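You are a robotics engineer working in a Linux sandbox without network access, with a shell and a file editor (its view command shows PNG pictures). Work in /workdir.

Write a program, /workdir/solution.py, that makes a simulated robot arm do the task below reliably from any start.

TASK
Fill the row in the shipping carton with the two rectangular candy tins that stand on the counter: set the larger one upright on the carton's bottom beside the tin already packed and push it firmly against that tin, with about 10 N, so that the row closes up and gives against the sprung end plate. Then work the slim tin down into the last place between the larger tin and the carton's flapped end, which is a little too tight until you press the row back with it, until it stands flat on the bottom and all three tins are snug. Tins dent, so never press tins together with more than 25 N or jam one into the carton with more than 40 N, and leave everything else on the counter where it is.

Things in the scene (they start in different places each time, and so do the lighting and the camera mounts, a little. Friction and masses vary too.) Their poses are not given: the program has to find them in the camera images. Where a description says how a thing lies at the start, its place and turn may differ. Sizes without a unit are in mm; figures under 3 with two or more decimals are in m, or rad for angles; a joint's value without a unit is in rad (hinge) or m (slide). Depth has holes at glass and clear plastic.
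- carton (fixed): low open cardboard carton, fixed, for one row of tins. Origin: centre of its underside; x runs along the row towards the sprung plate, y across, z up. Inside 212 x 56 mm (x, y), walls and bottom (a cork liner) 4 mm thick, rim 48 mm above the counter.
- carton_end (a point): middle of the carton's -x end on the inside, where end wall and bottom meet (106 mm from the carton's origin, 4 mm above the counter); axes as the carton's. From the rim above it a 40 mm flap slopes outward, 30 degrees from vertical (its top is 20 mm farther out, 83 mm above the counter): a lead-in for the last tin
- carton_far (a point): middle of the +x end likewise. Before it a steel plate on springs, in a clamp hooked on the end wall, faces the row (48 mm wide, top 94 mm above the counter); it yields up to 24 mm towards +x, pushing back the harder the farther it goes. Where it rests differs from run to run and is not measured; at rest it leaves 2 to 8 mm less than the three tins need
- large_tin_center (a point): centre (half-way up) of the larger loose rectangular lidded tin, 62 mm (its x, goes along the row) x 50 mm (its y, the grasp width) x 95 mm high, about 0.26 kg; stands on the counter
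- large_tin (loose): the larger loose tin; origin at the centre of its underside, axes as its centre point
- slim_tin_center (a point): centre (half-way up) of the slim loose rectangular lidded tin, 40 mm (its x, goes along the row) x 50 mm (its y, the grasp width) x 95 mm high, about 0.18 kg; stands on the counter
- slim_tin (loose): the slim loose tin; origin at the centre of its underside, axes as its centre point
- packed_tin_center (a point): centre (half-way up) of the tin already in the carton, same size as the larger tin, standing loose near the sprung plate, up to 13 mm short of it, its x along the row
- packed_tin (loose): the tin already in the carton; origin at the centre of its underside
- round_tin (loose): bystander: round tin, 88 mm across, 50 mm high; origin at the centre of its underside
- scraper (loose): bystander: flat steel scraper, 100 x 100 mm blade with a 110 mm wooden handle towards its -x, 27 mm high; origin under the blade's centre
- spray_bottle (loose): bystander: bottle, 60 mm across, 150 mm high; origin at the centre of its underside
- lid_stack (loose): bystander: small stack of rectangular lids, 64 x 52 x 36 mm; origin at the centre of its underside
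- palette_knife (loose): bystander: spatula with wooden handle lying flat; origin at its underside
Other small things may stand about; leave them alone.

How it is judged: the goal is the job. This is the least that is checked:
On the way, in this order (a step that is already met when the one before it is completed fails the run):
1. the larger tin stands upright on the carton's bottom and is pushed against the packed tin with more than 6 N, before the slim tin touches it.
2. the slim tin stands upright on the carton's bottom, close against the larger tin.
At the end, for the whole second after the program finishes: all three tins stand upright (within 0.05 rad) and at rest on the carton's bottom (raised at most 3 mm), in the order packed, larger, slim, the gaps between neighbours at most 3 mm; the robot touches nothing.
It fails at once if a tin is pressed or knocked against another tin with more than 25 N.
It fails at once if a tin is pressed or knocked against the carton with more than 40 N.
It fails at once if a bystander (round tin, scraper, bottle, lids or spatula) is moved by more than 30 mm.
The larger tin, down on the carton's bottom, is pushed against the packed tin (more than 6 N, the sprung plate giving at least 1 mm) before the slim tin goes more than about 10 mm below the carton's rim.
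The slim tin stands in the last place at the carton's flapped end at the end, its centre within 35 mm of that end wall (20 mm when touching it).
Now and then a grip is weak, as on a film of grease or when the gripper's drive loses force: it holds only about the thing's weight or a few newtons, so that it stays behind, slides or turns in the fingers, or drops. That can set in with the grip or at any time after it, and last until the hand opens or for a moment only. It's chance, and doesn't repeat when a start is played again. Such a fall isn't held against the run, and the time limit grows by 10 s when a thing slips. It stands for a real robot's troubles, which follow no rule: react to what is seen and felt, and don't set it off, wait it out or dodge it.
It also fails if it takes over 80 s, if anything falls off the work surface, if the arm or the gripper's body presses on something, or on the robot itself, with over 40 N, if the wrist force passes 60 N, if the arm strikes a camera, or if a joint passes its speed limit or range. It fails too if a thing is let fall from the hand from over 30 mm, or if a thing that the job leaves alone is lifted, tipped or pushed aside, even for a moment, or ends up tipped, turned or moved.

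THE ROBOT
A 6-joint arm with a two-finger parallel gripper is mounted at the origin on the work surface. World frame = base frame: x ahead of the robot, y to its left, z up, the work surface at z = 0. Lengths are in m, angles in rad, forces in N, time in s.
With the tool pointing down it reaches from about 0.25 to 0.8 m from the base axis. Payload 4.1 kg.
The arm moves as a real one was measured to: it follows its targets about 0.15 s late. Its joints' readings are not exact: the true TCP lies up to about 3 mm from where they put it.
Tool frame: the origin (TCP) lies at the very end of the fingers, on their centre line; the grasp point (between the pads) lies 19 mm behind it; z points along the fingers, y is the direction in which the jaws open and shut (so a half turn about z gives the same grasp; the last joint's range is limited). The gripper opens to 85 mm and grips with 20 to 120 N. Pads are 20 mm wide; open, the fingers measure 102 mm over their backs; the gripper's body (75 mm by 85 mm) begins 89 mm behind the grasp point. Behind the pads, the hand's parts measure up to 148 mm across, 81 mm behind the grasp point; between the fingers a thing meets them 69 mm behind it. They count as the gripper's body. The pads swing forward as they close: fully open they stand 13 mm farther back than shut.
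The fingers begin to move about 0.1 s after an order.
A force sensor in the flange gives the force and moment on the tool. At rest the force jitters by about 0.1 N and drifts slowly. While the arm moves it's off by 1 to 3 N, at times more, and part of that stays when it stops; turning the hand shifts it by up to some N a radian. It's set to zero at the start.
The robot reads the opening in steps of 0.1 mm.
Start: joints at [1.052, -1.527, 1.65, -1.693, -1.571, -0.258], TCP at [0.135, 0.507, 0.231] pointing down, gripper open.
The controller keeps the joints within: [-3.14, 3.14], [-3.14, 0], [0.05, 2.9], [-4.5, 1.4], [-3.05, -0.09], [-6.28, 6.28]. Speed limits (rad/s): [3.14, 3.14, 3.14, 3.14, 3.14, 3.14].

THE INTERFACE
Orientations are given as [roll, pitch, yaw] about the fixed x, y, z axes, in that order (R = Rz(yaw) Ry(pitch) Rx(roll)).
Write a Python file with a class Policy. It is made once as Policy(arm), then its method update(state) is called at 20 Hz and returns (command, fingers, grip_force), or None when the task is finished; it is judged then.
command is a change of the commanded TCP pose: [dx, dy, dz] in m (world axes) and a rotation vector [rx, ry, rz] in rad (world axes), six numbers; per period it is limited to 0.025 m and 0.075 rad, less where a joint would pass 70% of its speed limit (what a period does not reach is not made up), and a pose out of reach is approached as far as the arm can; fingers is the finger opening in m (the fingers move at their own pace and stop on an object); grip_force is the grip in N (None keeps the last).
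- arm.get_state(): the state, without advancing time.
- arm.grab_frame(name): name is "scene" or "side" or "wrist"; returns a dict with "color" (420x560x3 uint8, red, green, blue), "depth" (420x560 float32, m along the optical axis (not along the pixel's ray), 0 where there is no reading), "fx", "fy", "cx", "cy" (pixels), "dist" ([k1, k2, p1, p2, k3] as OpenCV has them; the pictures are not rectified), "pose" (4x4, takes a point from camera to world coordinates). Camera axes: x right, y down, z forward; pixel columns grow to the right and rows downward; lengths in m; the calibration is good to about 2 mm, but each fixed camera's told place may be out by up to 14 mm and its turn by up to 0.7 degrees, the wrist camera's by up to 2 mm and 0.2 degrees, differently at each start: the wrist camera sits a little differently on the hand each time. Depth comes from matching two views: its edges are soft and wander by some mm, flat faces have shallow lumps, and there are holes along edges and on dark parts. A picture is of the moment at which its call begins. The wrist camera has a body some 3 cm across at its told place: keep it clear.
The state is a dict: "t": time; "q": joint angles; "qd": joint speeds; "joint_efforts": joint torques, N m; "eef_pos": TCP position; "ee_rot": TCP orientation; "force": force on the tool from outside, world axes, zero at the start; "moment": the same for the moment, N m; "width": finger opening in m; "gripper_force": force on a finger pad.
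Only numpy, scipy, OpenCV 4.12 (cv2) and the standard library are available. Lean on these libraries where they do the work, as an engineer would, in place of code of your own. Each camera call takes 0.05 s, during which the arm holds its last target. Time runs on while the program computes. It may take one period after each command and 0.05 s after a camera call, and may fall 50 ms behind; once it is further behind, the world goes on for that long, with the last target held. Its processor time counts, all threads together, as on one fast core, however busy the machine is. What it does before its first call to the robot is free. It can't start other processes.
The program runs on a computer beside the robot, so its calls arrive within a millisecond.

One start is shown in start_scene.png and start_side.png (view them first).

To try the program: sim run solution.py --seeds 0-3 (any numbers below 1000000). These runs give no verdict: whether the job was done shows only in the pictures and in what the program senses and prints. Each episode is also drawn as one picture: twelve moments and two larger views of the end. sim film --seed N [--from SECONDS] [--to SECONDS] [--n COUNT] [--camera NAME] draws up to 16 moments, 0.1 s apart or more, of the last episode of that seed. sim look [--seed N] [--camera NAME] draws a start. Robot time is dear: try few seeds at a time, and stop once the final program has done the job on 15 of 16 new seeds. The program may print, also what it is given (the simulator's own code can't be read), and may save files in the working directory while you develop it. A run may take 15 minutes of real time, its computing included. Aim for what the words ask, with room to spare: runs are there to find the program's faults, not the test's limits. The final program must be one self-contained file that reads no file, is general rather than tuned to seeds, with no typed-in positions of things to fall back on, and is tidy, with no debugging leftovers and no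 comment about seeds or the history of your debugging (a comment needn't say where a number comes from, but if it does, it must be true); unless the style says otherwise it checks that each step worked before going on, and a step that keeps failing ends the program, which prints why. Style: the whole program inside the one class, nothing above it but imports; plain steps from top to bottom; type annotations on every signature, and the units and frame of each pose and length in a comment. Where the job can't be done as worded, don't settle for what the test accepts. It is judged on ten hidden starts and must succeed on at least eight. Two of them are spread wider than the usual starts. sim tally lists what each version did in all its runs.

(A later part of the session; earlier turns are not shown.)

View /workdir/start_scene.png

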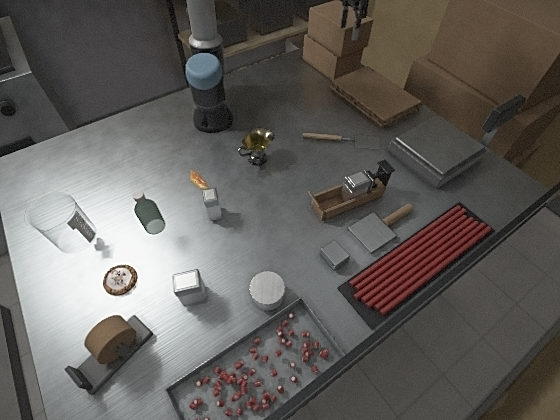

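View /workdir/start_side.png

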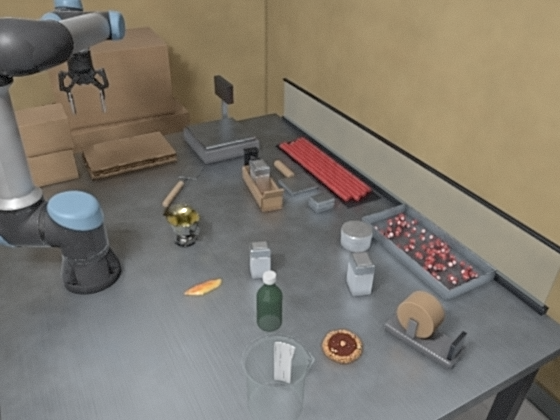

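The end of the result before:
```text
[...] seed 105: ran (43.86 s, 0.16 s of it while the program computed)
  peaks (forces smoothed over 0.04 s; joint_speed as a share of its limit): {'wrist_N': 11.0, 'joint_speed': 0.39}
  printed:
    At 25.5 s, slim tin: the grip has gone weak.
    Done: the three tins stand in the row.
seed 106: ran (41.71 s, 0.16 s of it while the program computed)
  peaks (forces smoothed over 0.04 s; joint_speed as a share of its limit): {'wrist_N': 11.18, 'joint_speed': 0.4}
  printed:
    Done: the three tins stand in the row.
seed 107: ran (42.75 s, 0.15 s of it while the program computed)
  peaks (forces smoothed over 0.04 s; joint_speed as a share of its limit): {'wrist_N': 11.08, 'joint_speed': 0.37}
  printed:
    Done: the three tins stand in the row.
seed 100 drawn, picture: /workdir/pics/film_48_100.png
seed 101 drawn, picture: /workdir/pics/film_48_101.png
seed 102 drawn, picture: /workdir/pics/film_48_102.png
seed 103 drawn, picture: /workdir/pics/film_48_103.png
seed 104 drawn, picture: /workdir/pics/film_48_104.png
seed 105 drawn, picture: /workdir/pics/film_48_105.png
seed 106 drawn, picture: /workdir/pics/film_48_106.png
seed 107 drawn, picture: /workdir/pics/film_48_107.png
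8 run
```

```bash
cd /workdir; md5sum solution.py; sim run solution.py --seeds 108-115; python3 - <<'E'
import cv2,glob,numpy as np
ims=[]
for s in range(100,116):
    im=cv2.imread(glob.glob(f'pics/film_*_{s}.png')[0])[675:]
    im=np.hstack([im[:300,200:400],im[100:400,750:1050]]); cv2.putText(im,str(s),(5,20),0,.7,(0,255,255),2); ims.append(im)
cv2.imwrite('m.png',np.vstack([np.hstack(ims[i:i+4]) for i in range(0,16,4)]))
E
```

View /workdir/m.png

```text
5030b510f333f7923761c4256921533e  solution.py
seed 108: ran (43.08 s, 0.17 s of it while the program computed)
  peaks (forces smoothed over 0.04 s; joint_speed as a share of its limit): {'wrist_N': 10.63, 'joint_speed': 0.41}
  printed:
    Done: the three tins stand in the row.
seed 109: ran (55.52 s, 0.17 s of it while the program computed)
  peaks (forces smoothed over 0.04 s; joint_speed as a share of its limit): {'wrist_N': 15.44, 'joint_speed': 0.4}
  printed:
    At 28.4 s, slim tin: the grip has gone weak.
    At 35.8 s, slim tin: the grip has gone weak.
    Done: the three tins stand in the row.
seed 110: ran (39.4 s, 0.15 s of it while the program computed)
  peaks (forces smoothed over 0.04 s; joint_speed as a share of its limit): {'wrist_N': 11.08, 'joint_speed': 0.41}
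  printed:
    Done: the three tins stand in the row.
seed 111: ran (39.54 s, 0.14 s of it while the program computed)
  peaks (forces smoothed over 0.04 s; joint_speed as a share of its limit): {'wrist_N': 12.0, 'joint_speed': 0.42}
  printed:
    Done: the three tins stand in the row.
seed 112: ran (38.23 s, 0.17 s of it while the program computed)
  peaks (forces smoothed over 0.04 s; joint_speed as a share of its limit): {'wrist_N': 10.8, 'joint_speed': 0.4}
  printed:
    Done: the three tins stand in the row.
seed 113: ran (42.94 s, 0.14 s of it while the program computed)
  peaks (forces smoothed over 0.04 s; joint_speed as a share of its limit): {'wrist_N': 11.25, 'joint_speed': 0.41}
  printed:
    Done: the three tins stand in the row.
seed 114: ran (42.34 s, 0.14 s of it while the program computed)
  peaks (forces smoothed over 0.04 s; joint_speed as a share of its limit): {'wrist_N': 11.04, 'joint_speed': 0.37}
  printed:
    Done: the three tins stand in the row.
seed 115: ran (47.56 s, 0.16 s of it while the program computed)
  peaks (forces smoothed over 0.04 s; joint_speed as a share of its limit): {'wrist_N': 11.92, 'joint_speed': 0.39}
  printed:
    At 8.1 s, large tin: the grip has gone weak.
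    Done: the three tins stand in the row.
seed 108 drawn, picture: /workdir/pics/film_56_108.png
seed 109 drawn, picture: /workdir/pics/film_56_109.png
seed 110 drawn, picture: /workdir/pics/film_56_110.png
seed 111 drawn, picture: /workdir/pics/film_56_111.png
seed 112 drawn, picture: /workdir/pics/film_56_112.png
seed 113 drawn, picture: /workdir/pics/film_56_113.png
seed 114 drawn, picture: /workdir/pics/film_56_114.png
seed 115 drawn, picture: /workdir/pics/film_56_115.png
8 run
```

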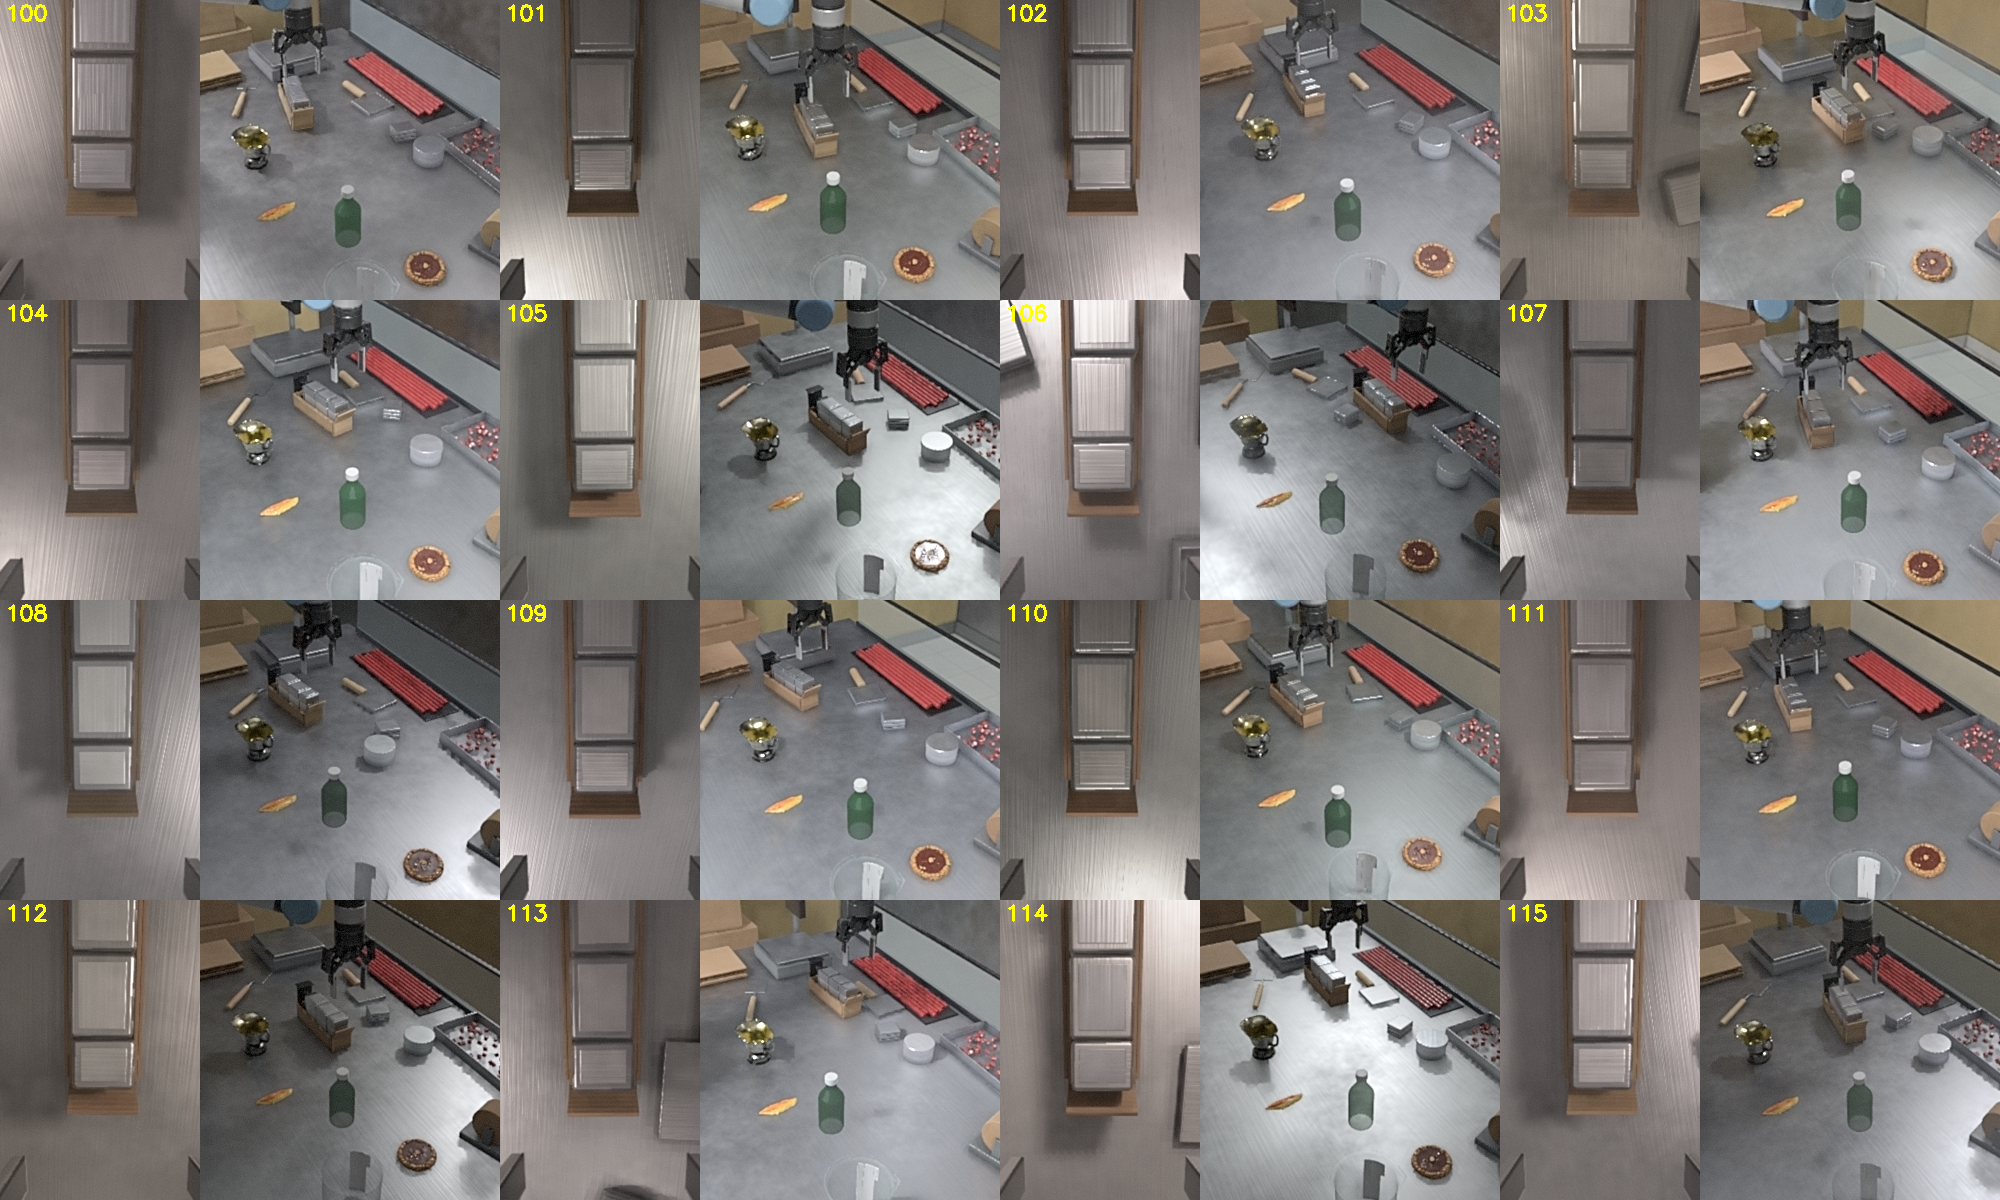

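```bash
cd /workdir; python3 - <<'E'
import cv2,glob,numpy as np
ims=[]
for s in range(100,116):
    im=cv2.imread(glob.glob(f'pics/film_*_{s}.png')[0]); a=im[:225,:300]; b=im[450:675,900:]
    d=cv2.absdiff(cv2.blur(a,(2,2)),cv2.blur(b,(2,2))).max(2)>22
    o=a.copy(); o[d]=(255,0,255); ims.append(cv2.resize(o,None,fx=1.6,fy=1.6))
cv2.imwrite('m.png',np.vstack([np.hstack(ims[i:i+4]) for i in range(0,16,4)]))
E
sim film --seed 103 --from 9.8 --to 21.8 --n 16 --camera side; sim film --seed 109 --from 28 --to 40 --n 16 --camera side; sim tally | tail -30
```

View /workdir/m.png

```text
picture: /workdir/pics/part_2_103.png
picture: /workdir/pics/part_3_109.png
versions 1-1: 3 runs
version 2, probe.py: 2 runs, on seeds 0-1; peak wrist force 14 N, highest fall 0 mm, largest shift of a thing to be left alone 0 mm
version 3, grab.py: 12 runs, on seeds 3-14; peak wrist force 0 N, highest fall 0 mm, largest shift of a thing to be left alone 0 mm
version 4, dev.py: 1 runs, on seeds 0; peak wrist force 12 N, highest fall 0 mm, largest shift of a thing to be left alone 0 mm
version 5, dev.py: 6 runs, on seeds 1-6; peak wrist force 12 N, highest fall 0 mm, largest shift of a thing to be left alone 0 mm
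version 6, dev2.py: 1 runs, on seeds 2; peak wrist force 11 N, highest fall 1 mm, largest shift of a thing to be left alone 0 mm
version 7, dev2.py: 2 runs, on seeds 2,4; peak wrist force 11 N, highest fall 0 mm, largest shift of a thing to be left alone 0 mm
version 8, dev3.py: 4 runs, on seeds 0-1,3,6; peak wrist force 26 N, highest fall 40 mm, largest shift of a thing to be left alone 0 mm
version 9, dev2.py: 1 runs, on seeds 2; peak wrist force 7 N, highest fall 0 mm, largest shift of a thing to be left alone 0 mm
version 10, dev2.py: 1 runs, on seeds 2; peak wrist force 7 N, highest fall 1 mm, largest shift of a thing to be left alone 0 mm
version 11, dev.py: 6 runs, on seeds 6-11; peak wrist force 12 N, highest fall 0 mm, largest shift of a thing to be left alone 0 mm
version 12, dev2.py: 1 runs, on seeds 2; peak wrist force 11 N, highest fall 1 mm, largest shift of a thing to be left alone 0 mm
version 13, solution.py as it stands: 16 runs, on seeds 100-115; peak wrist force 15 N, highest fall 0 mm, largest shift of a thing to be left alone 0 mm
```

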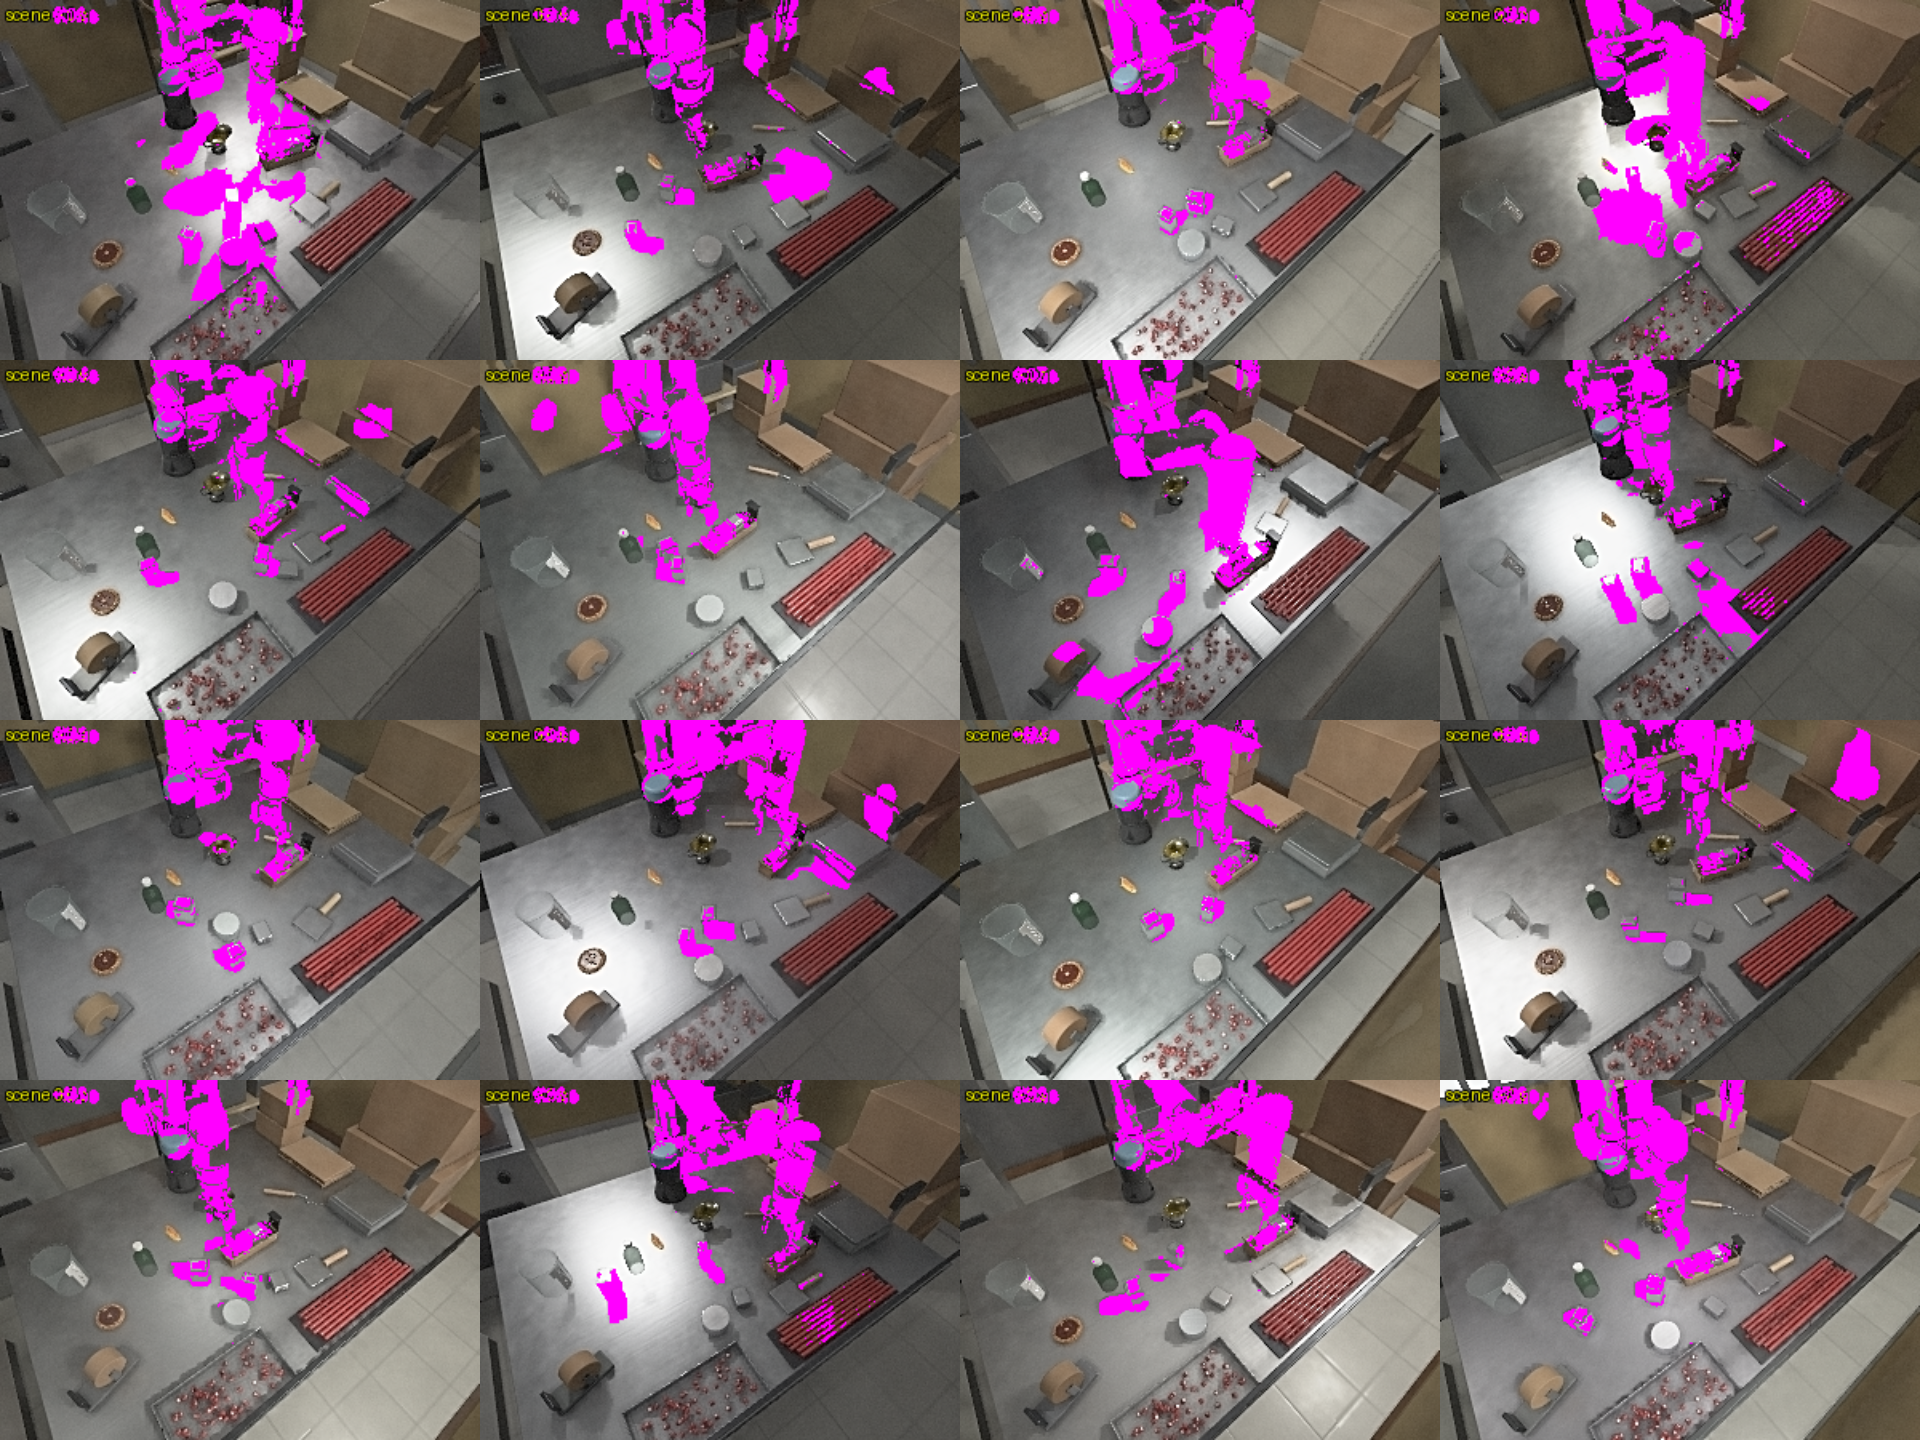

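View /workdir/pics/part_2_103.png

View /workdir/pics/part_3_109.png

```bash
cd /workdir; rm -rf data __pycache__ coarse.py dev.py dev2.py dev3.py devtail.py ed.py grab.py inj.py probe.py show.py t1.py t2.py t3.py t4.py topple.py v2.py v3.py viz.py m.png m2.png; md5sum solution.py; grep -niE "seed|debug|open\(|pickle" solution.py; ls
```

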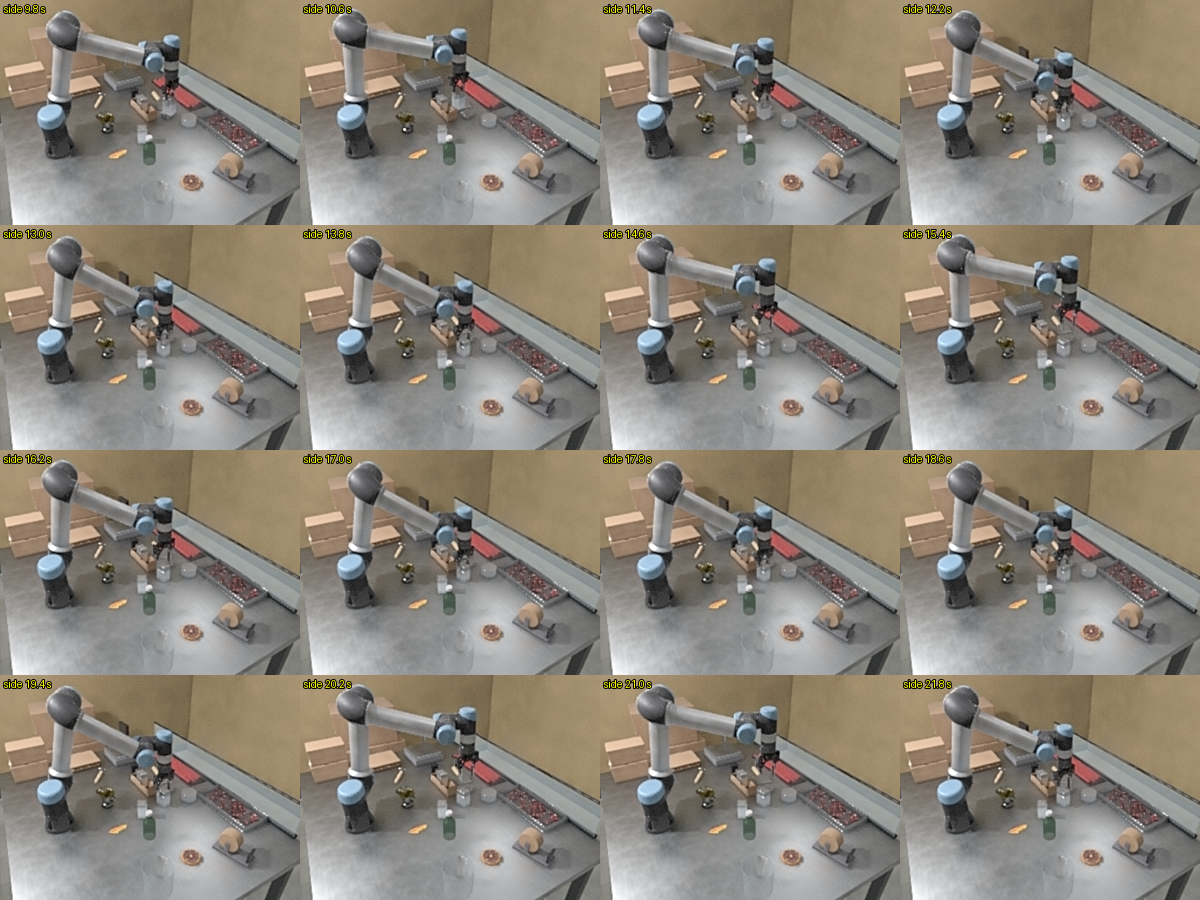

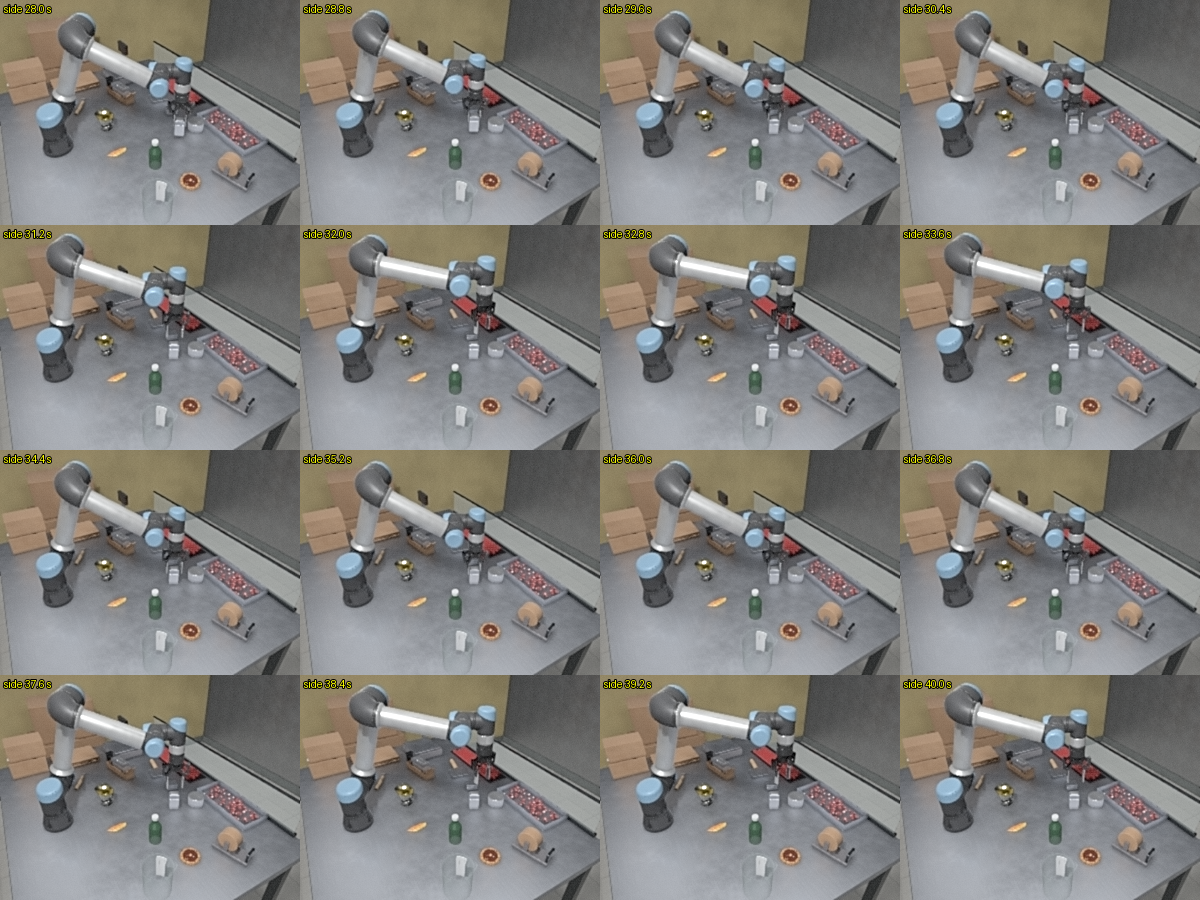

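```text
5030b510f333f7923761c4256921533e  solution.py
pics
solution.py
start_scene.png
start_side.png
```

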